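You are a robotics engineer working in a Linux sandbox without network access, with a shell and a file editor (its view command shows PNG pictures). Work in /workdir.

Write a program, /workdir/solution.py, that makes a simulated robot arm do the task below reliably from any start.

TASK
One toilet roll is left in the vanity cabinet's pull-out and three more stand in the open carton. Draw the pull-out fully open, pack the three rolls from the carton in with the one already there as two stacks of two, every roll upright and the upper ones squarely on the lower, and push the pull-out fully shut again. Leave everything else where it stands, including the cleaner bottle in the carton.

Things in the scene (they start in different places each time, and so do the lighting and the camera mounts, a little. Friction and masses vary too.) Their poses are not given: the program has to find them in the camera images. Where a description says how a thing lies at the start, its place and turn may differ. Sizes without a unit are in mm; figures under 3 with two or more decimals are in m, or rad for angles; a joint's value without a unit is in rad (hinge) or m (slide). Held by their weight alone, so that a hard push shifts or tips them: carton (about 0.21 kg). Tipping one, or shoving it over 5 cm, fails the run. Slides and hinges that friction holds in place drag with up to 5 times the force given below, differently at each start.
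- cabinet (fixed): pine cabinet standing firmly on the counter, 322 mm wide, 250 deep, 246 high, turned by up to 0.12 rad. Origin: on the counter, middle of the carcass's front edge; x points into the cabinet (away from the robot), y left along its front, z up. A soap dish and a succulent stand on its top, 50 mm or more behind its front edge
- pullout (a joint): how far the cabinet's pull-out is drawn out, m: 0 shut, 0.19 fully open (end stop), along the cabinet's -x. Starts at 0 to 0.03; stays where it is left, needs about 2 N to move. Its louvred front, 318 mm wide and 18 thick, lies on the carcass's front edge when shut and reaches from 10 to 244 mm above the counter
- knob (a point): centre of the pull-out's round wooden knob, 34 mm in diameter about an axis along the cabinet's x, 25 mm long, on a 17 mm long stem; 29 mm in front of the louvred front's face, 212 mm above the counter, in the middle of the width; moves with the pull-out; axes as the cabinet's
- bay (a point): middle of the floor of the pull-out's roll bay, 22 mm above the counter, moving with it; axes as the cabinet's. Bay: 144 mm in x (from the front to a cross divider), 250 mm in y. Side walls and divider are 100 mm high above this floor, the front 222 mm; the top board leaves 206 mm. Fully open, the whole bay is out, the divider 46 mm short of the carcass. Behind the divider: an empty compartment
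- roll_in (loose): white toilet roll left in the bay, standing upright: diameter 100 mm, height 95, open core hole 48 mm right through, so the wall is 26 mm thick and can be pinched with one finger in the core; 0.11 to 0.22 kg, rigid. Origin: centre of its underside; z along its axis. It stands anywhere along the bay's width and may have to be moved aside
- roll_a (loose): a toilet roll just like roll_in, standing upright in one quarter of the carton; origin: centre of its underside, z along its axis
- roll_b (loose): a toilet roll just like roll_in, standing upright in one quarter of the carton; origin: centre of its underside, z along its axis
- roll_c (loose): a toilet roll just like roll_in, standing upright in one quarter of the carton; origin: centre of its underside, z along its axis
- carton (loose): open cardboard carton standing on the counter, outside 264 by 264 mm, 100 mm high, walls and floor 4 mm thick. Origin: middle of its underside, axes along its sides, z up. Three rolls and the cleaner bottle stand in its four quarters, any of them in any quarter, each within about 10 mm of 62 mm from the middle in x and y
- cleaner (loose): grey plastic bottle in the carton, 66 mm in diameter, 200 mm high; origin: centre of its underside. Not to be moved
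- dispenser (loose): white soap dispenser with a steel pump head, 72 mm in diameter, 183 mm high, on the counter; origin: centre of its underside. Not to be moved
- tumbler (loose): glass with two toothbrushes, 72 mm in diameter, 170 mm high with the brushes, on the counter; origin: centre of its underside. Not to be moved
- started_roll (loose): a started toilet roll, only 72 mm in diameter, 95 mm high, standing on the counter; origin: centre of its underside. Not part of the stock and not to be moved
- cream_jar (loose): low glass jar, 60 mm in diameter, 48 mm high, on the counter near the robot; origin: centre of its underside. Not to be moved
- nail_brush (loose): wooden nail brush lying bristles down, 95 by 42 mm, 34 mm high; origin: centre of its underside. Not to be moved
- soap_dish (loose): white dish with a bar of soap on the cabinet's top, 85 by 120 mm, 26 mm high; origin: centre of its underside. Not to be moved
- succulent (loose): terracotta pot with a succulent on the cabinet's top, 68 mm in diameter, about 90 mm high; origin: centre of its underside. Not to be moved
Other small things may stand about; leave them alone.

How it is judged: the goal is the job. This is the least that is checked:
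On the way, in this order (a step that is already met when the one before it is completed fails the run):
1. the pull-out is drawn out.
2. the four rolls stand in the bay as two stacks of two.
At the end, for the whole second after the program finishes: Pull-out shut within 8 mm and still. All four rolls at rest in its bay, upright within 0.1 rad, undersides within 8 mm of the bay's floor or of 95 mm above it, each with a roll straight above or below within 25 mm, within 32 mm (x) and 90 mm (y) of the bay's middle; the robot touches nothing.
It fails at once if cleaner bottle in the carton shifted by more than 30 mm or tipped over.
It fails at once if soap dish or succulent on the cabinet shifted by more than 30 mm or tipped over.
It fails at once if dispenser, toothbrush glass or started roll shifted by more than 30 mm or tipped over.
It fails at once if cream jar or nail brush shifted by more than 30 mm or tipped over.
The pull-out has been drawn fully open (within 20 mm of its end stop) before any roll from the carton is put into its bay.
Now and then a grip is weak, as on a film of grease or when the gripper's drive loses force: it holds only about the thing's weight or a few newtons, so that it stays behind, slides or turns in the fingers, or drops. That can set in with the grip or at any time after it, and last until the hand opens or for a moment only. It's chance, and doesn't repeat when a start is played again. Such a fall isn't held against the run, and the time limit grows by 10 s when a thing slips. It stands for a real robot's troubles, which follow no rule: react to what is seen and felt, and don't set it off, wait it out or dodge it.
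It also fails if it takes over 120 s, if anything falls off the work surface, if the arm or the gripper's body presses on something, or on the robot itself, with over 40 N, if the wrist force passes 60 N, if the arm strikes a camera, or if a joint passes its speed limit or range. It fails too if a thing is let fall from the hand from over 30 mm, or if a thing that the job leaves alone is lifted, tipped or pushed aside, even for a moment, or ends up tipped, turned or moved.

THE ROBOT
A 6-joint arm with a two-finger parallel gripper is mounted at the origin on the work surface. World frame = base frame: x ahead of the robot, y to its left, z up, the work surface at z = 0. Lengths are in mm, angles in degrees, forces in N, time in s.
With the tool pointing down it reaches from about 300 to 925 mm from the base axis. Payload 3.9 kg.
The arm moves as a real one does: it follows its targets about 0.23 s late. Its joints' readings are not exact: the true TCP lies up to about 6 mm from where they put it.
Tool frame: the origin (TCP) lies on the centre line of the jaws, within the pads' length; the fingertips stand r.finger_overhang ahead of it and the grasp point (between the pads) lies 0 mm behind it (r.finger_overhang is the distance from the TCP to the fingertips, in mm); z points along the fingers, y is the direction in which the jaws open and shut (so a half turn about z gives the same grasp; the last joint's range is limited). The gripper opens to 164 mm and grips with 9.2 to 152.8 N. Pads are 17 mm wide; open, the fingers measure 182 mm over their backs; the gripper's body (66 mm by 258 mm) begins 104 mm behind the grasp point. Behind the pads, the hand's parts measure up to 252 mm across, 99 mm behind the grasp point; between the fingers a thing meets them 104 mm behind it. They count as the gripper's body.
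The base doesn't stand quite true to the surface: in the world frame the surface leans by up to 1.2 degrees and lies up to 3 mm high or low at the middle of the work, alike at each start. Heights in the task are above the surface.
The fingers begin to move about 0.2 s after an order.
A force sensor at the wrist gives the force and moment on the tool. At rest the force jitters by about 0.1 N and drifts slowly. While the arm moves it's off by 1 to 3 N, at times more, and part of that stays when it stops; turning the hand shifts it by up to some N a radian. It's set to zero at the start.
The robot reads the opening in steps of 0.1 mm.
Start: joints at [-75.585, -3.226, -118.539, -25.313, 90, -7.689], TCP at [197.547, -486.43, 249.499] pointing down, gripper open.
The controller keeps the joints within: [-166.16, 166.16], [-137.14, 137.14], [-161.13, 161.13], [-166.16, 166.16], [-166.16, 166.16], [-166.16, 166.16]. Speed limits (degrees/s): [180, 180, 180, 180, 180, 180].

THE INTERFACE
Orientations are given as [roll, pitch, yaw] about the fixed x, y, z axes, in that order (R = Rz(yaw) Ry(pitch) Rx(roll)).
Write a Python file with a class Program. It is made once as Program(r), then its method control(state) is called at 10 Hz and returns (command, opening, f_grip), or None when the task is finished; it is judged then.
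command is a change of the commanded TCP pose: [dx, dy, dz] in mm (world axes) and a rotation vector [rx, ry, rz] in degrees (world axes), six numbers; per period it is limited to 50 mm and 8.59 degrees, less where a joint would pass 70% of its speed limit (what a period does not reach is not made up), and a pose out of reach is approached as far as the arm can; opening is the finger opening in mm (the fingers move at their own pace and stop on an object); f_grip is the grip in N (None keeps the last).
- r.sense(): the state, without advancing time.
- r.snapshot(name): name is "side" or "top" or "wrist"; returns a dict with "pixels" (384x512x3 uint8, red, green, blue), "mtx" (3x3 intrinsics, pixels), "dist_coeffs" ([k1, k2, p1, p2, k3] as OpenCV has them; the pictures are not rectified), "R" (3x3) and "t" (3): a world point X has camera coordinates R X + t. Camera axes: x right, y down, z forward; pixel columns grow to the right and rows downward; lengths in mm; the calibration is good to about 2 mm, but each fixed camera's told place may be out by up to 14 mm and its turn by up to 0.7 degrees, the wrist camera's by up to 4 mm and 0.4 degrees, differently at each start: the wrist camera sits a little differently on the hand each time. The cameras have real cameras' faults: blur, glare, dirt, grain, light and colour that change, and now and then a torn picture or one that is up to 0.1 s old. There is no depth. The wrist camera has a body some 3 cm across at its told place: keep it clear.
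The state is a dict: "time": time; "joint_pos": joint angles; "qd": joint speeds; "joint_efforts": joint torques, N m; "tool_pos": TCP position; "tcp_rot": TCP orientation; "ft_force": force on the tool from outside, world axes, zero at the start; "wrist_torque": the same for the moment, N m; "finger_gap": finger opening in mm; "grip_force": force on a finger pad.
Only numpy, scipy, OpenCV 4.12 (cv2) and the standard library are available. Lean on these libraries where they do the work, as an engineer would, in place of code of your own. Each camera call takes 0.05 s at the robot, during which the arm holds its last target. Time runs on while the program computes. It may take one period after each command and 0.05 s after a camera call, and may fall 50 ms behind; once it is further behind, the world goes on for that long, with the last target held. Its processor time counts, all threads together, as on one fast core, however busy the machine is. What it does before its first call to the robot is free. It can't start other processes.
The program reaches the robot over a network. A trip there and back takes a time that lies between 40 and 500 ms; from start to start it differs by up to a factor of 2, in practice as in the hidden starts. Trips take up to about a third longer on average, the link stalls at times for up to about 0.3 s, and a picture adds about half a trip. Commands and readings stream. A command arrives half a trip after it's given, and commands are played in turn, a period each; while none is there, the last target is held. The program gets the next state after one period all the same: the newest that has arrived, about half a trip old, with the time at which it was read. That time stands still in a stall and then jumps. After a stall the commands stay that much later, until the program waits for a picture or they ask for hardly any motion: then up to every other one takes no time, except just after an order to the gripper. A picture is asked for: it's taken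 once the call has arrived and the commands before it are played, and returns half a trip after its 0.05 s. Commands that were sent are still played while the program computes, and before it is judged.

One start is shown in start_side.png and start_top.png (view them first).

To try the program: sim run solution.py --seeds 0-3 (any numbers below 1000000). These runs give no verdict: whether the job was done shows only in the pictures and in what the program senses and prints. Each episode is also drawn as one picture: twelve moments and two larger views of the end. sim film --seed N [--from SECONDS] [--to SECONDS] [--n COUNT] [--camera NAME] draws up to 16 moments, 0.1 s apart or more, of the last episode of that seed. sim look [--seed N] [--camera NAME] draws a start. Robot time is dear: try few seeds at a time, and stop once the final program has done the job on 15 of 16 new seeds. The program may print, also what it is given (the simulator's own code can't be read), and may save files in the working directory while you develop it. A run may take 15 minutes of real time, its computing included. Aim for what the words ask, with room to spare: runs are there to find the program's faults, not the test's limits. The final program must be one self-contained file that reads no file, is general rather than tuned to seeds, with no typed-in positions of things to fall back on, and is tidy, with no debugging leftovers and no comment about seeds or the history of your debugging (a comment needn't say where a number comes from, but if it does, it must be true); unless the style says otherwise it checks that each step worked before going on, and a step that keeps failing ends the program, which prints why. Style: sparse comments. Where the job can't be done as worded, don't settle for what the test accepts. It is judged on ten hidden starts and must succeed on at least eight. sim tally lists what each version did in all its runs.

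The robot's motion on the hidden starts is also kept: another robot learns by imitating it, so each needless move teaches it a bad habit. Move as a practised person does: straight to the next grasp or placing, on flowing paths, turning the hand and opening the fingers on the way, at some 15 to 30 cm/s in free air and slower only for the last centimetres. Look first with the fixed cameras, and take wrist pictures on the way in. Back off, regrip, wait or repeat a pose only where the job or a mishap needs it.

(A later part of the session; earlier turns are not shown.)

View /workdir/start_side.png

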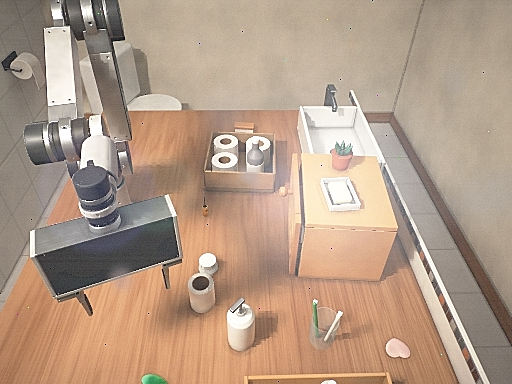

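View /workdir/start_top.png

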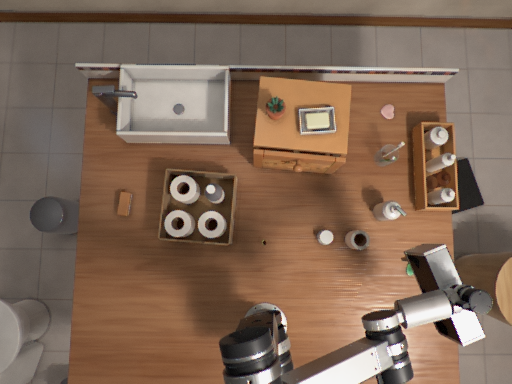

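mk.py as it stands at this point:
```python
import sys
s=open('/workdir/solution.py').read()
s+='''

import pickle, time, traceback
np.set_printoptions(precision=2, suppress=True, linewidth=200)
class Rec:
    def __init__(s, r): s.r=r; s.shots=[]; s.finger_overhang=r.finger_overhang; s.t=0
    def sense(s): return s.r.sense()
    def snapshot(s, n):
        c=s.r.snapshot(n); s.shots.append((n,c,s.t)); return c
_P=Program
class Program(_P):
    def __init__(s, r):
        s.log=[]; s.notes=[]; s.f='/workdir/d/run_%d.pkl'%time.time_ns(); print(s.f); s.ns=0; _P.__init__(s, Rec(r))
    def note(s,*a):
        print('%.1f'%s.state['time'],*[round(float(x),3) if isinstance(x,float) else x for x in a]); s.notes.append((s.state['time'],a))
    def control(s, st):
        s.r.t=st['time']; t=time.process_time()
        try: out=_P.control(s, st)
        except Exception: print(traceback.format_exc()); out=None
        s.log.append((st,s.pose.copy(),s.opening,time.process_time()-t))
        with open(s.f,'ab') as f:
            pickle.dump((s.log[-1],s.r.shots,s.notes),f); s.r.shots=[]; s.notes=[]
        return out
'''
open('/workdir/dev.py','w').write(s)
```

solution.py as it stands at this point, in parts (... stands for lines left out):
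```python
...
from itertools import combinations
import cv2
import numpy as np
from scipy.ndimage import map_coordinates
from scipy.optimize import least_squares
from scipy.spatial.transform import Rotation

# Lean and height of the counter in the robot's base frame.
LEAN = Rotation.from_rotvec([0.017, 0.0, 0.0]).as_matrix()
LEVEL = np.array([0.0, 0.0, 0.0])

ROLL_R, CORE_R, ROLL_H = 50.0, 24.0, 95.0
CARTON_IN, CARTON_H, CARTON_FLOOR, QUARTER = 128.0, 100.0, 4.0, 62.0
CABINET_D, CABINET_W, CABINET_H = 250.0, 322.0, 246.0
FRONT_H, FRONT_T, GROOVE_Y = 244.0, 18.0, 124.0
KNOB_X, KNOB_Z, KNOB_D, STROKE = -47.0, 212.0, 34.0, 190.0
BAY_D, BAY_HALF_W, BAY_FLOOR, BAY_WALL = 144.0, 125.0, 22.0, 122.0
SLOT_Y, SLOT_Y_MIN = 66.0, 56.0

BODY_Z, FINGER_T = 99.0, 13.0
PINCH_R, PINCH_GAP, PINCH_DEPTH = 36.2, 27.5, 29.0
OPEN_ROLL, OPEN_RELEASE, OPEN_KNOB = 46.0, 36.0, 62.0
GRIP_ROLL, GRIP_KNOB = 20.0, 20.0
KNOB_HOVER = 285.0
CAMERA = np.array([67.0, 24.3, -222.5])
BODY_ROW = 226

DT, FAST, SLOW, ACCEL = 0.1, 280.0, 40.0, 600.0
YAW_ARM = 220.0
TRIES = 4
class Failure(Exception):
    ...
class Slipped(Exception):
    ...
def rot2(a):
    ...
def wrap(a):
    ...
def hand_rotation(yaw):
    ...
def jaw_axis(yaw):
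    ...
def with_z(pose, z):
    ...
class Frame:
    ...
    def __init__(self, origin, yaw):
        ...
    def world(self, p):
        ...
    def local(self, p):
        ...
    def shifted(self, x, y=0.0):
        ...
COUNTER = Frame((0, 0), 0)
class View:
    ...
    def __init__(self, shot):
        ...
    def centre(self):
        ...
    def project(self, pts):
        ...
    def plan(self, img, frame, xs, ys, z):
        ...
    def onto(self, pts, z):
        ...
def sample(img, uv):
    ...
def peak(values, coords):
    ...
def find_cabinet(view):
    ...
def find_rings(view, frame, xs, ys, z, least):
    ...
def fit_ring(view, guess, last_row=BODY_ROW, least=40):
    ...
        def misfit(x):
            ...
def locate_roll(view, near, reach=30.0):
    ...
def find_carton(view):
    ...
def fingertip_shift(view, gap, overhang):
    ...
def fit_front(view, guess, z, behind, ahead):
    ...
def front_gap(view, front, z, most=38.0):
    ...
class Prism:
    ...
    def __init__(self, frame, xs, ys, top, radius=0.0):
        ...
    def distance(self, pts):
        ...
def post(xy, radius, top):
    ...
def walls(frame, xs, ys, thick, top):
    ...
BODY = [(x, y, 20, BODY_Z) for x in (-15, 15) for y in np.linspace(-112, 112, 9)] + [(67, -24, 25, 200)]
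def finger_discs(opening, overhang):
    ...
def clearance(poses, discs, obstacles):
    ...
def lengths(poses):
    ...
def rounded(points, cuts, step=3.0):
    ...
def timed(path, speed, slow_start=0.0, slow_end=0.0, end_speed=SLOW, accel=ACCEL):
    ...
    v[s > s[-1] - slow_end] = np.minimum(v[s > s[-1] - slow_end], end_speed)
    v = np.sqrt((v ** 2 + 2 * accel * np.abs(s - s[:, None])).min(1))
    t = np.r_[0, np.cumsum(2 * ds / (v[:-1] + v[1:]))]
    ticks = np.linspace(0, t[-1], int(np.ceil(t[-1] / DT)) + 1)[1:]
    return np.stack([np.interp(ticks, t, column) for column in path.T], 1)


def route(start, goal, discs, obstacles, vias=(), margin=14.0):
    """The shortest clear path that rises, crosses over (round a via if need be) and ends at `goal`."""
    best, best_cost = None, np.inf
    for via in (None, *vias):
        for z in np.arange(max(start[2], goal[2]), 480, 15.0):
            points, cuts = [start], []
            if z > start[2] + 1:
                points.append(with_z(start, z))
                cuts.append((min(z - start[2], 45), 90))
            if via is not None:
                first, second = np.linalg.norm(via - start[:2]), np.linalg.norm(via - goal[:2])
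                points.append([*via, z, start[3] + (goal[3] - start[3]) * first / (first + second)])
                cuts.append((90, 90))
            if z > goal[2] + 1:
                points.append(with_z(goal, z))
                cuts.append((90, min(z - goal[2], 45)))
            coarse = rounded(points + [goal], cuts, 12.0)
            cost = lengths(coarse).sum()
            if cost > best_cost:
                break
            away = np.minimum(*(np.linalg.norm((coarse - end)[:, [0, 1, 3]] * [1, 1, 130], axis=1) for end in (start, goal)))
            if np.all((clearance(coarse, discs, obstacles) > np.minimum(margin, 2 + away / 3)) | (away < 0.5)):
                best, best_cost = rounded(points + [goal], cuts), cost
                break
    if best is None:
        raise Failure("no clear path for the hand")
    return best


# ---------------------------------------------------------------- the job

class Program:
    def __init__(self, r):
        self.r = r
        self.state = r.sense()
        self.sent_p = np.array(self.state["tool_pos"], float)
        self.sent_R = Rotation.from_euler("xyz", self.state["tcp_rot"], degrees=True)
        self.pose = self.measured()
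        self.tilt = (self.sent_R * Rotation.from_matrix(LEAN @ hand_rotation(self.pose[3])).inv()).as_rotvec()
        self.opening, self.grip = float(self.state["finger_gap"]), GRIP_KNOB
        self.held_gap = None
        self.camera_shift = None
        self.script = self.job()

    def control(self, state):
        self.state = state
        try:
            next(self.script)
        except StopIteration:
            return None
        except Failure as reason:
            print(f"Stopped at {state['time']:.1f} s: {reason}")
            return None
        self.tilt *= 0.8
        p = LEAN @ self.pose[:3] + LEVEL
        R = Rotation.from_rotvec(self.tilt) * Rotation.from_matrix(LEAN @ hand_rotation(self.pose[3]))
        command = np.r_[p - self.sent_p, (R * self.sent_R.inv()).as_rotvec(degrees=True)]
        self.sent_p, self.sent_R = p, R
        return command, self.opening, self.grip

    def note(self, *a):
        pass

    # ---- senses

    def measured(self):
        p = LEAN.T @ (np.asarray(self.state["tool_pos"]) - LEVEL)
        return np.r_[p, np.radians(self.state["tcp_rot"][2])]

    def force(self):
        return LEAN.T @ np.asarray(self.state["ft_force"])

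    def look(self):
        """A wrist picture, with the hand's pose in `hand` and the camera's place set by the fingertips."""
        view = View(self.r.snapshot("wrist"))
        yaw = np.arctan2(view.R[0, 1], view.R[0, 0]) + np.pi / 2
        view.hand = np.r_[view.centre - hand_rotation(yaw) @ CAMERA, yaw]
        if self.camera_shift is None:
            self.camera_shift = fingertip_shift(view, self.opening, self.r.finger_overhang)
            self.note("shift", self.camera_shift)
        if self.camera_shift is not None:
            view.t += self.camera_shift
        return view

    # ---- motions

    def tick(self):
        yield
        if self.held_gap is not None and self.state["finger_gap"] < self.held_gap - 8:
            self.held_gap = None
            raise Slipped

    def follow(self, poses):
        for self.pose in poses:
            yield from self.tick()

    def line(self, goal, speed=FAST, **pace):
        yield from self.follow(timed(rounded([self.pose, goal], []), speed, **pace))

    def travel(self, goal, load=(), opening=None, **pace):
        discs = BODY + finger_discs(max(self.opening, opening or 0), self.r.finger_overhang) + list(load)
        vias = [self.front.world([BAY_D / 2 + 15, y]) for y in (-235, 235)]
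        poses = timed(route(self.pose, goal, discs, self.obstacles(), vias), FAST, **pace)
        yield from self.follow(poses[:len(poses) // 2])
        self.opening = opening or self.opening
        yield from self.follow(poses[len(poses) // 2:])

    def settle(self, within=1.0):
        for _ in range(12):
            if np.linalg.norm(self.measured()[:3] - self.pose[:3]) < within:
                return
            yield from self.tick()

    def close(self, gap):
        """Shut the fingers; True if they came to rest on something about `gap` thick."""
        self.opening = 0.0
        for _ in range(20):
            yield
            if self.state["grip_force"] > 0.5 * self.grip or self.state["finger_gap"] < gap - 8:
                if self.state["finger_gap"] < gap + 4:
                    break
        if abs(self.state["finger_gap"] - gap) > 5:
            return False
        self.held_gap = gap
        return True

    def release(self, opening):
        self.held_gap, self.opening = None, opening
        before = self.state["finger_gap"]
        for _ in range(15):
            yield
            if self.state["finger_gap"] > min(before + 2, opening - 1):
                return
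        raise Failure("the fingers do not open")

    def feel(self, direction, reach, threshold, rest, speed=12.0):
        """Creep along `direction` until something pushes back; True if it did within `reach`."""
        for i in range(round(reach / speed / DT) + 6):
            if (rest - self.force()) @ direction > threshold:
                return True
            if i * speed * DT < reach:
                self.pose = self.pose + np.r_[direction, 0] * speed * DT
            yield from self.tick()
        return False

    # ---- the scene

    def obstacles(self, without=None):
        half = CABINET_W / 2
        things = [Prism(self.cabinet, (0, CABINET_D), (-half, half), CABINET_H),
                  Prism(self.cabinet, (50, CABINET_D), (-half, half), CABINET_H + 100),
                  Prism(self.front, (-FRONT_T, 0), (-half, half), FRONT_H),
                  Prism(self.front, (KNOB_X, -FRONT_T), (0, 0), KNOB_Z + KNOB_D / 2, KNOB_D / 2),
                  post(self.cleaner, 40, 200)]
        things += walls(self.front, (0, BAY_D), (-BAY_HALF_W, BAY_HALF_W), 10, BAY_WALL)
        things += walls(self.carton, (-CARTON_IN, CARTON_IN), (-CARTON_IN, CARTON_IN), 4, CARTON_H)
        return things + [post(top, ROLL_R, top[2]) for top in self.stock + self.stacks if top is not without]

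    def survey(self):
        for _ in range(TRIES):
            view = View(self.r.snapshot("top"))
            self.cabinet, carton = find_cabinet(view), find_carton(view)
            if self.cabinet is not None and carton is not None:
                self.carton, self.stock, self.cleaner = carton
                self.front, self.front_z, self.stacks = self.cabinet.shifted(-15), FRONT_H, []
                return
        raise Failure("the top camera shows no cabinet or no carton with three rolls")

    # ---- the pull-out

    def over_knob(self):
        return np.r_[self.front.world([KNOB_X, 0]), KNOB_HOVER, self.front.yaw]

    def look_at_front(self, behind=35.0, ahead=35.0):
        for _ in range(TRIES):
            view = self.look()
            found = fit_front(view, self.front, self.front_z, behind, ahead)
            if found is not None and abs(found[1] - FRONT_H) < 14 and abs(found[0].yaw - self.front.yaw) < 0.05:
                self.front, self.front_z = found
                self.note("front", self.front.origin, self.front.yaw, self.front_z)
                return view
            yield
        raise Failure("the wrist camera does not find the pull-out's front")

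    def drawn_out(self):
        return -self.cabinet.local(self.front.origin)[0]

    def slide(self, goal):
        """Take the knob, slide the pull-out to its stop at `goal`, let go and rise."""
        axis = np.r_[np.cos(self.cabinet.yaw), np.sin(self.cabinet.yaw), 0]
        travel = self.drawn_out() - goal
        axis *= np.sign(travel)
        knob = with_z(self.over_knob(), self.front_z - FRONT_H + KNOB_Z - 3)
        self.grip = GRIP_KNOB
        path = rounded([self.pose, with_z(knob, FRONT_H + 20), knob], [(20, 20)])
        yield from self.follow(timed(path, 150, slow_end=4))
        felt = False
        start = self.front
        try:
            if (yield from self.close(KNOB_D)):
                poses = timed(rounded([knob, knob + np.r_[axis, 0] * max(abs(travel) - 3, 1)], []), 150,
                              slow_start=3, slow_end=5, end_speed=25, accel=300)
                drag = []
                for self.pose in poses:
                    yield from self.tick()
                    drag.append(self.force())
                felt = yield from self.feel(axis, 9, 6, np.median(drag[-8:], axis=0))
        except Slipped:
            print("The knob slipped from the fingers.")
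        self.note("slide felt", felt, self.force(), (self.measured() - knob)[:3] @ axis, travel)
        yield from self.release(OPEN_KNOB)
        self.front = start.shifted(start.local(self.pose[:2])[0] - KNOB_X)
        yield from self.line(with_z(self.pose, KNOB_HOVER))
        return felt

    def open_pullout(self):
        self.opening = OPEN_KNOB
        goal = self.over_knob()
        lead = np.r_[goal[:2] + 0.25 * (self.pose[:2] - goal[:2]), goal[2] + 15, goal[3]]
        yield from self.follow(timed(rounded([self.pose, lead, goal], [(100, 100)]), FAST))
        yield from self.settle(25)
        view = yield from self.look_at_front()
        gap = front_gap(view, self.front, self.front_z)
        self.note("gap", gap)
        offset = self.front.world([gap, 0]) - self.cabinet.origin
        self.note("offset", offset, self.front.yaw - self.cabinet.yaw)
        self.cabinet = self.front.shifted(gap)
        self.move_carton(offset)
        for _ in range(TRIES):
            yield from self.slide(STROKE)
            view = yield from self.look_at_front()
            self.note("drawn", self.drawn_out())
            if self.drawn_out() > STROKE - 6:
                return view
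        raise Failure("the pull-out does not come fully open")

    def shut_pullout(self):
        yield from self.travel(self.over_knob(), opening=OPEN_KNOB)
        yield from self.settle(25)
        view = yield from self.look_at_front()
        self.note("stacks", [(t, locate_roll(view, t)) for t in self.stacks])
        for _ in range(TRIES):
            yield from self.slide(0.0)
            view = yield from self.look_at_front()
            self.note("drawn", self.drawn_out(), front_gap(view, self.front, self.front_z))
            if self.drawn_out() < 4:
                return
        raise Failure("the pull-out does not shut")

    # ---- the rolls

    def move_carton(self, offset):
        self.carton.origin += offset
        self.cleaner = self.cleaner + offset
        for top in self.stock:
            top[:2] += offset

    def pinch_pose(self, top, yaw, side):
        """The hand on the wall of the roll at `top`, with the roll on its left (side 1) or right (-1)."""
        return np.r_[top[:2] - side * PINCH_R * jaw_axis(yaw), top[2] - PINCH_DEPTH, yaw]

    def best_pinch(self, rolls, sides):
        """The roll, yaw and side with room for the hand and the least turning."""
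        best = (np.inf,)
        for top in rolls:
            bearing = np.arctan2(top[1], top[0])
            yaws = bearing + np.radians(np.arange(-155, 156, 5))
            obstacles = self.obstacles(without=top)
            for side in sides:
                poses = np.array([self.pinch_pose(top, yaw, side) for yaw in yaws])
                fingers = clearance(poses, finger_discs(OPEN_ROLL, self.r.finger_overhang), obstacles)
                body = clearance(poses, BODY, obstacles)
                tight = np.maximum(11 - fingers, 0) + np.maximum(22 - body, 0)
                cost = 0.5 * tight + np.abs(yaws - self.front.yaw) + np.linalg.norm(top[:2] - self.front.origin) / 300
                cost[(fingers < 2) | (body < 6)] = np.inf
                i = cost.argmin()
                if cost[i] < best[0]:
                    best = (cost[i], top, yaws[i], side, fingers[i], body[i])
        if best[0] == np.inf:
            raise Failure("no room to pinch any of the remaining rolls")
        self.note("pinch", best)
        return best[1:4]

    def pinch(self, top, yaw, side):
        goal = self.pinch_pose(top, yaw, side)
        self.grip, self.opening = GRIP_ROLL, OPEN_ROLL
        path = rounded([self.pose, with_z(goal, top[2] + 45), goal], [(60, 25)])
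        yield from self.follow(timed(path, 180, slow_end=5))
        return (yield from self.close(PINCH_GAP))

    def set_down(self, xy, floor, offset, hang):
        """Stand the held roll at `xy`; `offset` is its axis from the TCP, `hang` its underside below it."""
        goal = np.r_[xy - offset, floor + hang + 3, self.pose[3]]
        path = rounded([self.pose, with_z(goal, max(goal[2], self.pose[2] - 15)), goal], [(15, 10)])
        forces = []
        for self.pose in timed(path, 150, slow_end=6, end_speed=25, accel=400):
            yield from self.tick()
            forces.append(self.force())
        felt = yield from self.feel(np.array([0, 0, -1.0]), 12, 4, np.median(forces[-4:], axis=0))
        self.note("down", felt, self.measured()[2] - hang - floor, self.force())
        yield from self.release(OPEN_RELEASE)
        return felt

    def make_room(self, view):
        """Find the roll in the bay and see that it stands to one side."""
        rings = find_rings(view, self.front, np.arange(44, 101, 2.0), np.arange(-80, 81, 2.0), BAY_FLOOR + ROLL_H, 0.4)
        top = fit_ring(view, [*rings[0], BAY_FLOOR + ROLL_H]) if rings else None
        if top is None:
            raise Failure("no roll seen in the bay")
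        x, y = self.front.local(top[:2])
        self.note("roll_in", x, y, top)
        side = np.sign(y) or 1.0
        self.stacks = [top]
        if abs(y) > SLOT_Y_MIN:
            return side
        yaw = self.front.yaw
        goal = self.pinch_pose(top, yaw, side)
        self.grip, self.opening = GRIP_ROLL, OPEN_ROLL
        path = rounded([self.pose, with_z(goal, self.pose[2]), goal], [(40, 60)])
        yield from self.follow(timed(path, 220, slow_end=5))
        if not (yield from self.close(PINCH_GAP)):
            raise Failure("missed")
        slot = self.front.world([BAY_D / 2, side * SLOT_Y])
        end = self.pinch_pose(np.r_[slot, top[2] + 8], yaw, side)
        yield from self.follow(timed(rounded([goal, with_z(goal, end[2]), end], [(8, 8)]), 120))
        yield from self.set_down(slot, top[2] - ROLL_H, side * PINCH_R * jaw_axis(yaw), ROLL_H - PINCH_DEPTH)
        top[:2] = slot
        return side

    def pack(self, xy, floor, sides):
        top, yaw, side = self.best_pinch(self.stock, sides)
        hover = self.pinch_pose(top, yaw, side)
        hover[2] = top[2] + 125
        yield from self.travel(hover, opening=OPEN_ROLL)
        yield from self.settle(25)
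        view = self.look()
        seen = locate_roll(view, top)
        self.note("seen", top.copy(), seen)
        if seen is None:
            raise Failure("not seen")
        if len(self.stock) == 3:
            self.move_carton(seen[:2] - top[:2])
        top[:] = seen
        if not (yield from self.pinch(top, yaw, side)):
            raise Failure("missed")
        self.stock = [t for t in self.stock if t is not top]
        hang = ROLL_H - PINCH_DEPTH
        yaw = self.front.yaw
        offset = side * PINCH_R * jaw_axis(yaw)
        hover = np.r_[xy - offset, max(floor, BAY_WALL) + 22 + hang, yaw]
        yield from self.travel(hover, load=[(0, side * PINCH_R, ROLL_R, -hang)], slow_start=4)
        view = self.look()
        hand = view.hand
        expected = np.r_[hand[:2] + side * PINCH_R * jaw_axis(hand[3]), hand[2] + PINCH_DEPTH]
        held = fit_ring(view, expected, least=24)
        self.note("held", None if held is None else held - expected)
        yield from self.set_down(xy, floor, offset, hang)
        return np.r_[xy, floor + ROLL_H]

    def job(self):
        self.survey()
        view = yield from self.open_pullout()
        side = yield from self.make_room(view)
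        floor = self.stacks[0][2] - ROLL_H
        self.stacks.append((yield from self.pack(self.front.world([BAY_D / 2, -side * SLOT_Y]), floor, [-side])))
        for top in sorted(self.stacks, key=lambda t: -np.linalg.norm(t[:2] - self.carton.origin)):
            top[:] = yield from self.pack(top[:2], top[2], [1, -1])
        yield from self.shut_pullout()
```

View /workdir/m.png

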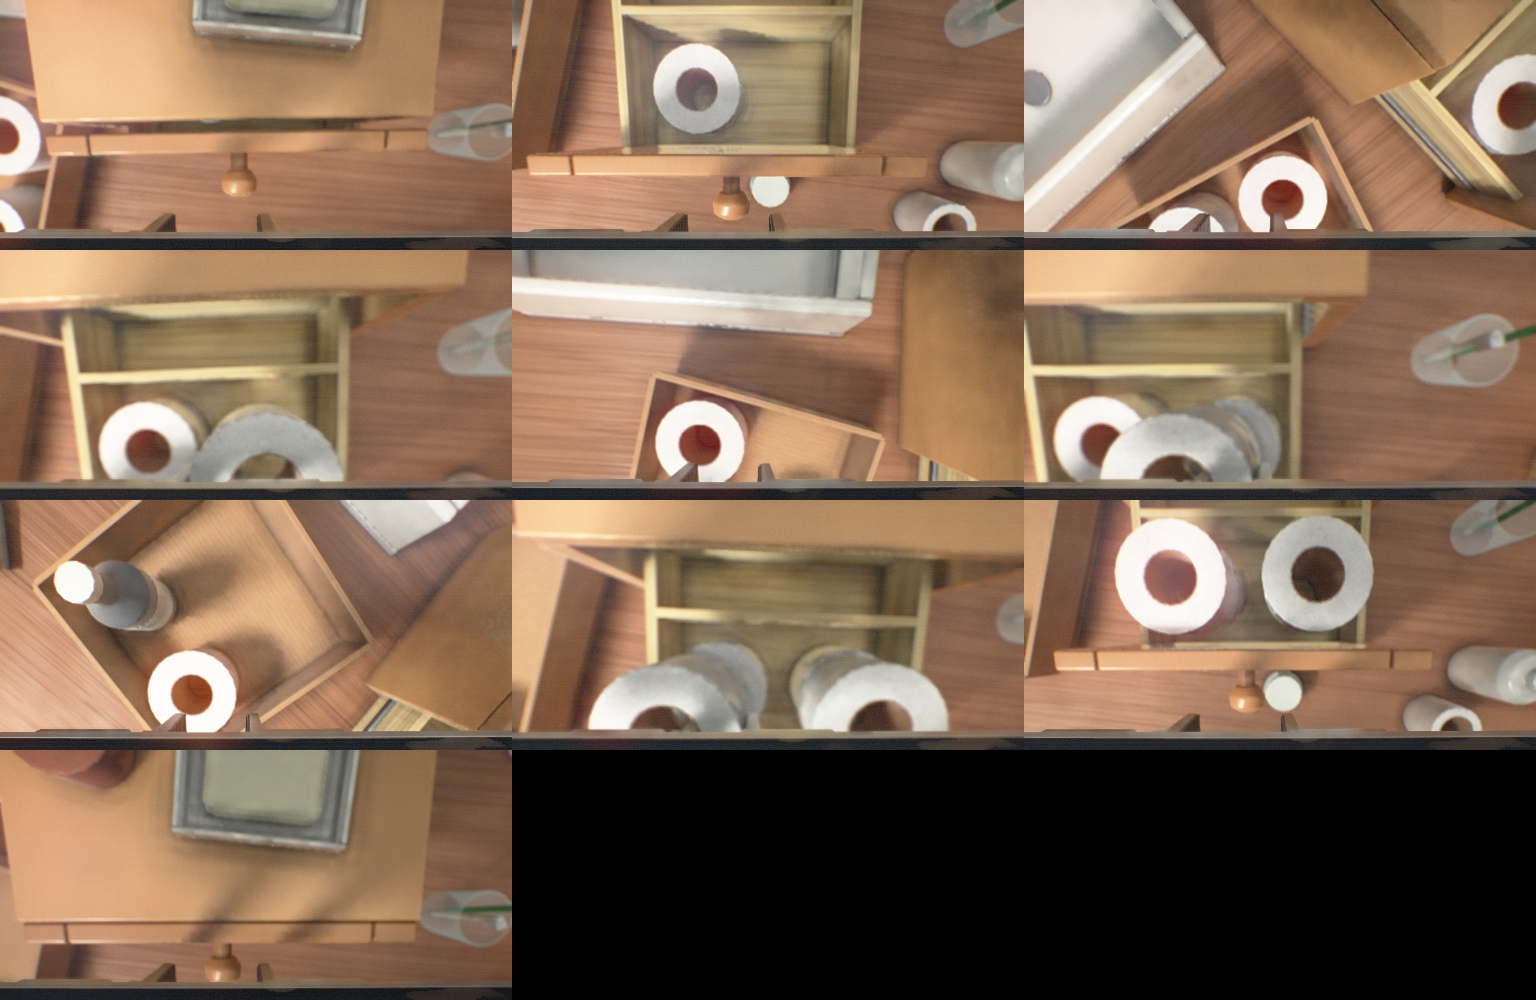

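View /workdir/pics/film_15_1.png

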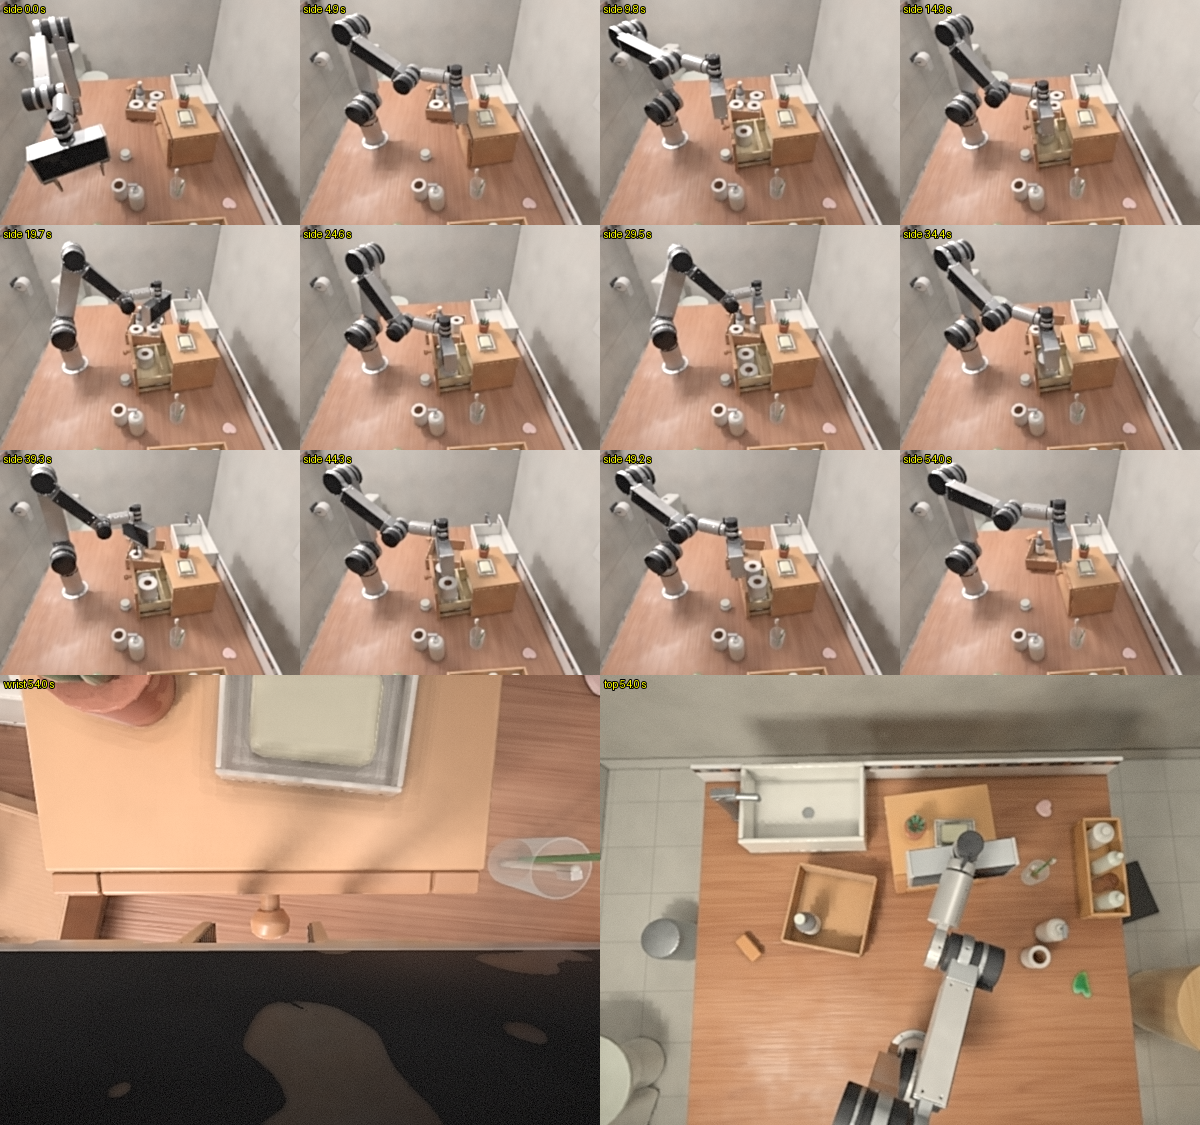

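```bash
cd /workdir; python3 - <<'E'
s=open('solution.py').read()
s=s.replace("Rotation.from_rotvec([0.017, 0.0, 0.0])","Rotation.from_rotvec([0.016, 0.008, 0.0])").replace("LEVEL = np.array([0.0, 0.0, 0.0])","LEVEL = np.array([0.0, 0.0, 4.0])")
s=s.replace("GRIP_ROLL, GRIP_KNOB = 20.0, 20.0","GRIP_ROLL, GRIP_KNOB = 16.0, 15.0")
s=s.replace("PINCH_R, PINCH_GAP, PINCH_DEPTH = 36.2, 27.5, 29.0","PINCH_R, PINCH_GAP, PINCH_DEPTH = 36.5, 26.5, 29.0")
s=s.replace("def route(start, goal, discs, obstacles, vias=(), margin=14.0):","def route(start, goal, discs, obstacles, vias=(), dip=0.0, margin=14.0):")
s=s.replace("np.arange(max(start[2], goal[2]), 480, 15.0)","np.arange(max(start[2], goal[2] + dip), 480, 15.0)")
a=s.index("    # ---- motions")
s=s[:a]+'''    # ---- motions

    def tick(self):
        yield
        if self.held_gap is not None and self.state["finger_gap"] < self.held_gap - 8:
            self.held_gap = None
            raise Slipped

    def pause(self, periods):
        for _ in range(periods):
            yield from self.tick()

    def follow(self, poses):
        for self.pose in poses:
            yield from self.tick()

    def line(self, goal, speed=FAST, **pace):
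        yield from self.follow(timed(rounded([self.pose, goal], []), speed, **pace))

    def travel(self, goal, load=(), opening=None, dip=0.0, **pace):
        discs = BODY + finger_discs(max(self.opening, opening or 0), self.r.finger_overhang) + list(load)
        vias = [self.front.world([BAY_D / 2 + 15, y]) for y in (-235, 235)]
        poses = timed(route(self.pose, goal, discs, self.obstacles(), vias, dip), FAST, **pace)
        yield from self.follow(poses[:len(poses) // 2])
        self.opening = opening or self.opening
        yield from self.follow(poses[len(poses) // 2:])

    def close(self, gap):
        """Shut the fingers on something about `gap` thick."""
        self.opening = 0.0
        last = np.inf
        for _ in range(20):
            yield
            now = self.state["finger_gap"]
            if now < gap + 4 and (self.state["grip_force"] > 0.5 * self.grip or abs(now - last) < 0.3):
                break
            last = now
        if abs(self.state["finger_gap"] - gap) > 5:
            raise Slipped
        self.held_gap = gap

    def release(self, opening):
        self.held_gap, self.opening = None, opening
        before = self.state["finger_gap"]
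        for _ in range(15):
            yield
            if self.state["finger_gap"] > min(before + 2, opening - 1):
                return
        raise Failure("the fingers do not open")

    # ---- the scene

    def obstacles(self, without=None):
        half = CABINET_W / 2
        things = [Prism(self.cabinet, (0, CABINET_D), (-half, half), CABINET_H),
                  Prism(self.cabinet, (50, CABINET_D), (-half, half), CABINET_H + 100),
                  Prism(self.front, (-FRONT_T, 0), (-half, half), FRONT_H),
                  Prism(self.front, (KNOB_X, -FRONT_T), (0, 0), KNOB_Z + KNOB_D / 2, KNOB_D / 2),
                  post(self.cleaner, 40, 200)]
        things += walls(self.front, (0, BAY_D), (-BAY_HALF_W, BAY_HALF_W), 10, BAY_WALL)
        things += walls(self.carton, (-CARTON_IN, CARTON_IN), (-CARTON_IN, CARTON_IN), 4, CARTON_H)
        return things + [post(top, ROLL_R, top[2]) for top in self.stock + self.stacks if top is not without]

    def survey(self):
        for _ in range(TRIES):
            view = View(self.r.snapshot("top"))
            self.cabinet, carton = find_cabinet(view), find_carton(view)
            if self.cabinet is not None and carton is not None:
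                self.carton, self.stock, self.cleaner = carton
                self.front, self.front_z, self.stacks = self.cabinet.shifted(-15), FRONT_H, []
                return
        raise Failure("the top camera shows no cabinet or no carton with three rolls")

    def correct_top_view(self, offset):
        """Move all that only the top camera has seen by that camera's error."""
        self.top_offset = self.top_offset + offset
        self.carton.origin += offset
        self.cleaner = self.cleaner + offset
        for top in self.stock:
            top[:2] += offset

    def see_roll(self, near, reach=30.0):
        for _ in range(2):
            top = locate_roll(self.look(), near, reach)
            self.note("roll", near.copy(), top)
            if top is not None:
                return top
        return None

    def read_bay(self, view):
        """Set `stacks` to the uppermost roll tops in the bay."""
        self.stacks = []
        for z in (BAY_FLOOR + 2 * ROLL_H, BAY_FLOOR + ROLL_H):
            for xy in find_rings(view, self.front, np.arange(42, 103, 3.0), np.arange(-84, 85, 3.0), z, 0.5):
                if all(np.linalg.norm(xy - top[:2]) > 70 for top in self.stacks):
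                    top = fit_ring(view, [*xy, z])
                    if top is not None and abs(top[2] - z) < 12:
                        self.stacks.append(top)
        self.note("bay", [np.r_[self.front.local(t[:2]), t[2]] for t in self.stacks])

    def packed(self):
        return sum(round((top[2] - BAY_FLOOR) / ROLL_H) for top in self.stacks)

    def check_bay(self, count, view=None):
        """From over the knob, look into the bay until it shows `count` rolls, at most twice."""
        self.read_bay(view or self.look_at_front())
        if self.packed() != count:
            self.read_bay(self.look_at_front())

    # ---- the pull-out

    def over_knob(self):
        return np.r_[self.front.world([KNOB_X, 0]), KNOB_HOVER, self.front.yaw]

    def look_at_front(self, behind=35.0, ahead=35.0):
        for _ in range(TRIES):
            view = self.look()
            found = fit_front(view, self.front, self.front_z, behind, ahead)
            if found is not None and abs(found[1] - FRONT_H) < 14 and abs(found[0].yaw - self.front.yaw) < 0.06:
                self.front, self.front_z = found
                self.note("front", self.front.origin, self.front.yaw, self.front_z)
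                return view
        raise Failure("the wrist camera does not find the pull-out's front")

    def drawn_out(self):
        return -self.cabinet.local(self.front.origin)[0]

    def slide(self, goal):
        """Take the knob, slide the pull-out against its stop at `goal`, let go and rise."""
        travel = self.drawn_out() - goal
        axis = np.sign(travel) * np.array([np.cos(self.cabinet.yaw), np.sin(self.cabinet.yaw), 0])
        knob = with_z(self.over_knob(), self.front_z - FRONT_H + KNOB_Z - 3)
        self.grip = GRIP_KNOB
        path = rounded([self.pose, with_z(knob, FRONT_H + 20), knob], [(20, 20)])
        yield from self.follow(timed(path, 180, slow_end=3))
        rest, give, lost_at = self.force(), np.zeros(3), None
        try:
            yield from self.close(KNOB_D - 2)
            end = knob + np.r_[axis, 0] * (abs(travel) + 1.2)
            for pose in timed(rounded([knob, end], []), 160, slow_end=5, end_speed=25, accel=350):
                # Yield sideways and upward to the runners.
                load = self.force() - rest
                give += 0.02 * np.clip(load - axis * (load @ axis), -15, 15)
                self.pose = pose + np.r_[give, 0]
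                yield from self.tick()
            yield from self.pause(2)
        except Slipped:
            print("The knob slipped from the fingers.")
            lost_at = self.measured()
        yield from self.release(OPEN_KNOB)
        self.note("slid", self.force(), give)
        here = self.pose if lost_at is None else lost_at
        moved = self.cabinet.local(here[:2])[0] - self.cabinet.local(knob[:2])[0]
        self.front = self.front.shifted(moved)
        if lost_at is None:
            yield from self.line(with_z(self.pose, KNOB_HOVER))
            return self.look_at_front()
        self.front = self.front.shifted(-25 * np.sign(travel))
        path = rounded([self.pose, with_z(self.pose, KNOB_HOVER), self.over_knob()], [(25, 25)])
        yield from self.follow(timed(path, FAST))
        yield from self.pause(2)
        return self.look_at_front(45, 60)

    def open_pullout(self):
        self.opening = OPEN_KNOB
        goal = self.over_knob()
        path = rounded([self.pose, with_z(goal, goal[2] + 25), goal], [(90, 25)])
        yield from self.follow(timed(path, FAST))
        yield from self.pause(2)
        view = self.look_at_front()
        cabinet = self.front.shifted(front_gap(view, self.front, self.front_z))
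        self.correct_top_view(cabinet.origin - self.cabinet.origin)
        self.cabinet = cabinet
        self.note("gap", self.drawn_out(), self.top_offset)
        for _ in range(TRIES):
            view = yield from self.slide(STROKE)
            self.note("drawn", self.drawn_out())
            if self.drawn_out() > STROKE - 5:
                run = self.cabinet.origin - self.front.origin
                self.front.yaw = np.mean([self.front.yaw, self.cabinet.yaw, np.arctan2(run[1], run[0])])
                self.cabinet = self.front.shifted(min(self.drawn_out(), STROKE))
                return view
        raise Failure("the pull-out does not come fully open")

    def shut_pullout(self):
        self.note("drawn", self.drawn_out())
        for _ in range(TRIES):
            view = yield from self.slide(0.0)
            gap = front_gap(view, self.front, self.front_z)
            self.note("drawn", self.drawn_out(), gap)
            if self.drawn_out() < 8:
                if min(gap, self.drawn_out()) < 3:
                    return
        raise Failure("the pull-out does not shut")

    # ---- the rolls

    def pinch_pose(self, top, yaw, side):
        """The hand on the wall of the roll at `top`, with the roll on its left (side 1) or right (-1)."""
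        return np.r_[top[:2] - side * PINCH_R * jaw_axis(yaw), top[2] - PINCH_DEPTH, yaw]

    def best_pinch(self, rolls, sides):
        """The roll, yaw and side with room for the hand and the least turning."""
        best = (np.inf,)
        for top in rolls:
            bearing = np.arctan2(top[1], top[0])
            yaws = bearing + np.radians(np.arange(-155, 156, 5))
            obstacles = self.obstacles(without=top)
            for side in sides:
                poses = np.array([self.pinch_pose(top, yaw, side) for yaw in yaws])
                fingers = clearance(poses, finger_discs(OPEN_ROLL, self.r.finger_overhang), obstacles)
                body = clearance(poses, BODY, obstacles)
                tight = np.maximum(11 - fingers, 0) + np.maximum(22 - body, 0)
                cost = 0.5 * tight + np.abs(yaws - self.front.yaw) + np.linalg.norm(top[:2] - self.front.origin) / 300
                cost[(fingers < 2) | (body < 6)] = np.inf
                i = cost.argmin()
                if cost[i] < best[0]:
                    best = (cost[i], top, yaws[i], side, fingers[i], body[i])
        if best[0] == np.inf:
            raise Failure("no room to pinch any of the remaining rolls")
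        self.note("pinch", np.array(best[2:], float))
        return best[1:4]

    def pinch(self, top, yaw, side):
        goal = self.pinch_pose(top, yaw, side)
        self.grip, self.opening = GRIP_ROLL, OPEN_ROLL
        if np.linalg.norm(goal[:2] - self.pose[:2]) > 35:
            path = rounded([self.pose, with_z(goal, self.pose[2]), goal], [(45, 60)])
        else:
            path = rounded([self.pose, with_z(goal, top[2] + 35), goal], [(40, 20)])
        yield from self.follow(timed(path, 200, slow_end=4))
        yield from self.close(PINCH_GAP)

    def stand(self, path):
        """Follow `path` down to where the held roll stands, and let go."""
        yield from self.follow(timed(path, 170, slow_end=4, end_speed=30, accel=450))
        yield from self.pause(1)
        yield from self.release(OPEN_RELEASE)

    def move_aside(self, top):
        """Shift the one roll in the bay to the nearer side."""
        yaw, side = self.front.yaw, np.sign(self.front.local(top[:2])[1]) or 1.0
        yield from self.pinch(top, yaw, side)
        slot = np.r_[self.front.world([BAY_D / 2, side * SLOT_Y]), top[2] + 0.3]
        end = self.pinch_pose(slot, yaw, side)
        z = end[2] + 10
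        yield from self.stand(rounded([self.pose, with_z(self.pose, z), with_z(end, z), end], [(8, 12), (12, 8)], 1.0))
        top[:] = slot
        return top

    def fetch(self, sides):
        """Pinch one of the loose rolls; returns the side of the hand it is on."""
        top, yaw, side = self.best_pinch(self.stock, sides)
        yield from self.travel(with_z(self.pinch_pose(top, yaw, side), top[2] + 100), opening=OPEN_ROLL, dip=25)
        yield from self.pause(1)
        seen = self.see_roll(top)
        if seen is None:
            raise Slipped
        if len(self.stock) == 3 and self.mishaps == 0:
            self.correct_top_view(seen[:2] - top[:2])
        top[:] = seen
        yield from self.pinch(top, yaw, side)
        self.stock = [other for other in self.stock if other is not top]
        return side

    def bring(self, base, side):
        """Carry the held roll over and stand it on the point `base`; returns its top."""
        top = base + [0, 0, ROLL_H + 0.5]
        goal = self.pinch_pose(top, self.front.yaw, side)
        hang = ROLL_H - PINCH_DEPTH
        hover = with_z(goal, max(base[2], BAY_WALL) + 20 + hang)
        yield from self.travel(hover, load=[(0, side * PINCH_R, ROLL_R, -hang)], slow_start=3)
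        view = self.look()
        expected = np.r_[view.hand[:2] + side * PINCH_R * jaw_axis(view.hand[3]), view.hand[2] + PINCH_DEPTH]
        held = fit_ring(view, expected, least=24)
        self.note("held", None if held is None else held - expected)
        yield from self.stand(rounded([self.pose, goal], []))
        return top

    def pack_one(self):
        lower = BAY_FLOOR + 1.5 * ROLL_H
        if len(self.stacks) == 1:
            x, y = self.front.local(self.stacks[0][:2])
            if abs(y) < SLOT_Y_MIN:
                top = yield from self.move_aside(self.stacks[0])
            else:
                side = yield from self.fetch([-np.sign(y)])
                floor = self.stacks[0][2] - ROLL_H * self.packed()
                top = yield from self.bring(np.r_[self.front.world([BAY_D / 2, side * SLOT_Y]), floor], side)
                self.stacks.append(top)
        else:
            top = max((t for t in self.stacks if t[2] < lower), key=lambda t: np.linalg.norm(t[:2] - self.carton.origin))
            side = yield from self.fetch([1, -1])
            top[:] = yield from self.bring(top.copy(), side)
        if self.packed() < 4:
            yield from self.line(with_z(self.pose, top[2] + 80))
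            seen = self.see_roll(top)
            if seen is None:
                raise Slipped
            top[:2] = seen[:2]

    def take_stock(self):
        """After a mishap, find all four rolls again."""
        yield from self.release(OPEN_RELEASE)
        yield from self.travel(self.over_knob(), opening=OPEN_KNOB)
        yield from self.pause(2)
        for _ in range(TRIES):
            self.read_bay(self.look_at_front())
            view = View(self.r.snapshot("top"))
            self.r.snapshot("side")
            z = CARTON_FLOOR + ROLL_H
            rings = find_rings(view, COUNTER, np.arange(150, 950, 3.0), np.arange(-700, 700, 3.0), z, 0.7)
            bay = Prism(self.front, (0, BAY_D), (-BAY_HALF_W, BAY_HALF_W), 0)
            self.stock = [np.r_[xy + self.top_offset, z] for xy in rings if bay.distance(xy + self.top_offset) > 30]
            self.note("stock", self.stock)
            if self.stacks and self.packed() + len(self.stock) == 4:
                return
        raise Failure("a roll is lost or not upright")

    def job(self):
        self.survey()
        self.check_bay(1, (yield from self.open_pullout()))
        if self.packed() != 1:
            raise Failure("no upright roll seen in the bay")
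        while True:
            try:
                while self.packed() < 4:
                    yield from self.pack_one()
                yield from self.travel(self.over_knob(), opening=OPEN_KNOB, dip=15)
                yield from self.pause(2)
                self.check_bay(4)
                if self.packed() == 4:
                    break
            except Slipped:
                print("A roll is not where it should be.")
                self.note("slip")
            self.mishaps += 1
            if self.mishaps > TRIES:
                raise Failure("the rolls keep slipping")
            yield from self.take_stock()
        yield from self.shut_pullout()
'''
s=s.replace("        self.camera_shift = None\n","        self.camera_shift = None\n        self.top_offset = np.zeros(2)\n        self.mishaps = 0\n")
open('solution.py','w').write(s)
E
python3 mk.py; sim run dev.py --seeds 0,2,3,4
```

```text
seed 0: ran (64.4 s)
  peaks (forces smoothed over 0.04 s; joint_speed as a share of its limit): {'wrist_N': 16.08, 'joint_speed': 0.29}
  printed:
    /workdir/d/run_1799218630520538648.pkl
    3.2 shift [1.91 2.48 0.  ]
    3.2 front [655.48 -68.8 ] -0.097 245.849
    3.2 gap 24.256 [-4.45  7.48]
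    7.5 slid [-1.21 -0.3  -0.66] [-0.1  -1.04 -0.38]
    8.3 front [491.1  -50.59] -0.097 245.57
    8.3 drawn 189.621
    8.3 bay [array([ 86.39,  15.45, 117.11])]
    13.6 roll [569.38   7.82 117.41] [568.13   7.91 120.57]
    13.6 pinch [-0.42 -1.   11.99 46.79]
    16.3 roll [436.55 318.48  99.  ] [430.63 311.74  98.65]
    A roll is not where it should be.
    19.2 slip
    21.9 front [491.24 -50.48] -0.096 245.035
    21.9 bay [array([ 71.37,  67.74, 118.78])]
    21.9 stock [array([430.63, 311.74,  99.  ]), array([439.63, 440.74,  99.  ]), array([565.63, 431.74,  99.  ])]
    21.9 pinch [-0.42 -1.   12.12 46.66]
    25.2 roll [430.63 311.74  99.  ] [429.87 312.27  98.89]
    30.9 held [ 1.31 -0.37 -2.56]
    34.1 roll [ 556.59 -123.07  119.28] [ 556.45 -122.85  118.14]
    34.1 pinch [-0.09  1.   51.26 56.71]
    37.2 roll [439.63 440.74  99.  ] [435.62 442.3  100.47]
    43.0 held None
    45.4 roll [ 556.45 -122.85  214.78] [ 556.65 -121.83  213.64]
    45.4 pinch [-0.92  1.   49.25 23.97]
    48.9 roll [565.63 431.74  99.  ] [565.05 435.28 101.42]
    54.4 held [ 1.28  0.89 -1.88]
    57.5 front [491.27 -50.49] -0.108 245.112
    57.5 bay [array([ 73.92, -63.69, 213.55]), array([ 70.88,  70.29, 214.52])]
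    57.5 drawn 189.463
    62.0 slid [-0.86  0.3  -0.02] [-0.19 -1.92  2.36]
    62.6 front [679.61 -71.66] -0.103 246.171
    62.6 drawn -0.051 0.136
seed 2: ran (52.02 s)
  peaks (forces smoothed over 0.04 s; joint_speed as a share of its limit): {'wrist_N': 12.99, 'joint_speed': 0.32}
  printed:
    /workdir/d/run_1799218630377067077.pkl
    3.1 shift [2.1  2.29 0.  ]
    3.1 front [ 644.98 -142.03] -0.093 244.155
    3.1 gap 18.896 [-15.46   2.87]
    7.3 slid [-0.27  0.25 -0.07] [-0.09 -1.02  0.23]
    8.1 front [ 473.45 -126.  ] -0.093 243.54
    8.1 drawn 191.175
    8.1 bay [array([ 78.81, -46.  , 115.55])]
    13.2 roll [ 539.01 -198.41  115.85] [ 537.17 -198.11  116.97]
    13.2 pinch [-0.68  1.   11.74 69.  ]
    15.8 roll [530.54 259.87  99.  ] [532.45 256.49  98.87]
    20.3 held [ 1.37 -0.81  3.53]
    23.6 roll [551.27 -66.98 116.35] [552.06 -66.49 116.53]
    23.6 pinch [-0.07  1.   55.79 41.08]
    26.2 roll [508.45 370.49  99.  ] [506.99 370.82  98.87]
    31.3 held [ 1.4  -0.87  2.43]
    33.9 roll [ 537.17 -198.11  211.35] [ 537.3  -197.13  210.91]
    33.9 pinch [-0.93 -1.   50.72 26.15]
    37.1 roll [403.45 247.49  99.  ] [401.59 248.05  94.86]
    41.8 held [1.14 0.2  5.93]
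    45.1 front [ 475.4  -126.07] -0.093 243.473
    45.1 bay [array([ 71.74,  66.91, 212.58]), array([ 68.95, -65.69, 212.88])]
    45.1 drawn 188.052
    49.5 slid [ 0.34 -0.11 -0.11] [-0.07 -0.75  2.37]
    50.3 front [ 663.34 -143.69] -0.09 244.539
    50.3 drawn -0.708 0.014
seed 3: ran (52.92 s)
  peaks (forces smoothed over 0.04 s; joint_speed as a share of its limit): {'wrist_N': 39.62, 'joint_speed': 0.35}
  printed:
    /workdir/d/run_1799218630530635890.pkl
    3.1 shift None
    3.1 front [579.79 -68.41] 0.022 246.685
    3.1 gap 2.559 [-1.68 14.57]
    7.6 slid [-0.21 -0.24 -0.53] [ 0.04 -1.74 -0.32]
    8.4 shift [ 0.96 -1.15  0.  ]
    8.4 front [389.68 -72.5 ] 0.029 246.176
    8.4 drawn 192.715
    8.4 bay [array([ 60.58,  -2.75, 118.92])]
    14.0 roll [ 463.26 -136.74  119.22] [ 467.11 -134.5   119.25]
    14.0 pinch [-0.68  1.   12.86 31.95]
    16.5 roll [484.32 289.57  99.  ] [484.06 290.1  102.85]
    21.0 held [ 1.31 -0.1  -0.41]
    24.1 roll [460.07  -4.78 119.72] [461.09  -4.09 119.61]
    24.1 pinch [-0.13 -1.   13.4  69.  ]
    26.7 roll [604.06 317.1   99.  ] [603.5  317.56 102.71]
    31.8 held [ 0.61 -0.21 -0.41]
    34.3 roll [ 467.11 -134.5   214.72] [ 467.01 -134.28  215.6 ]
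    34.3 pinch [ 0.05  1.   53.74 50.74]
    37.6 roll [568.06 440.1   99.  ] [568.15 440.05 103.78]
    42.5 held [ 1.31  0.23 -1.31]
    45.9 front [399.87 -72.16] 0.027 245.933
    45.9 bay [array([ 67.42, -63.7 , 215.02]), array([ 64.76,  67.49, 215.46])]
    45.9 drawn 179.807
    50.4 slid [-0.28  0.07  0.07] [ 0.03 -0.91  1.96]
    51.1 front [579.68 -67.57] 0.028 246.897
    51.1 drawn -0.065 0.881
seed 4: ran (51.67 s, 0.09 s of it while the program computed)
  peaks (forces smoothed over 0.04 s; joint_speed as a share of its limit): {'wrist_N': 28.94, 'joint_speed': 0.31}
  printed:
    /workdir/d/run_1799218630502671856.pkl
    3.1 shift [ 1.53 -1.72  0.  ]
    3.1 front [ 628.57 -114.65] -0.09 242.641
    3.1 gap 16.849 [18.36 -0.35]
    7.5 slid [ 0.71  0.1  -0.43] [-0.13 -1.42 -0.18]
    8.3 front [456.61 -98.26] -0.087 241.736
    8.3 drawn 189.585
    8.3 bay [array([ 75.41,  43.98, 114.99])]
    13.5 roll [534.27 -39.01 115.29] [533.33 -38.17 114.31]
    13.5 pinch [-0.19 -1.   14.44 69.  ]
    15.7 roll [528.36 235.65  99.  ] [520.57 242.92  96.99]
    20.3 held [0.22 0.4  2.29]
    23.5 roll [ 522.37 -170.48  115.79] [ 521.86 -169.87  114.48]
    23.5 pinch [-0.05  1.   48.68 39.34]
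    26.2 roll [487.57 365.92  99.  ] [482.45 365.47  98.1 ]
    31.2 held [ 1.24 -1.29  3.66]
    33.7 roll [ 521.86 -169.87  211.29] [ 521.68 -168.75  209.68]
    33.7 pinch [-0.72  1.   13.64 27.82]
    36.6 roll [406.57 224.92  99.  ] [404.81 221.45  96.54]
    41.4 held [ 0.9  -2.01  5.53]
    44.7 front [456.93 -98.46] -0.088 241.612
    44.7 bay [array([ 72.62, -64.15, 209.3 ]), array([ 71.28,  68.12, 210.36])]
    44.7 drawn 189.25
    49.2 slid [ 0.75  0.26 -0.15] [-0.06 -0.67  2.49]
    50.0 front [ 645.24 -116.46] -0.088 242.603
    50.0 drawn 0.084 0.445
seed 0 drawn, picture: /workdir/pics/film_19_0.png
seed 2 drawn, picture: /workdir/pics/film_19_2.png
seed 3 drawn, picture: /workdir/pics/film_19_3.png
seed 4 drawn, picture: /workdir/pics/film_19_4.png
4 run
```

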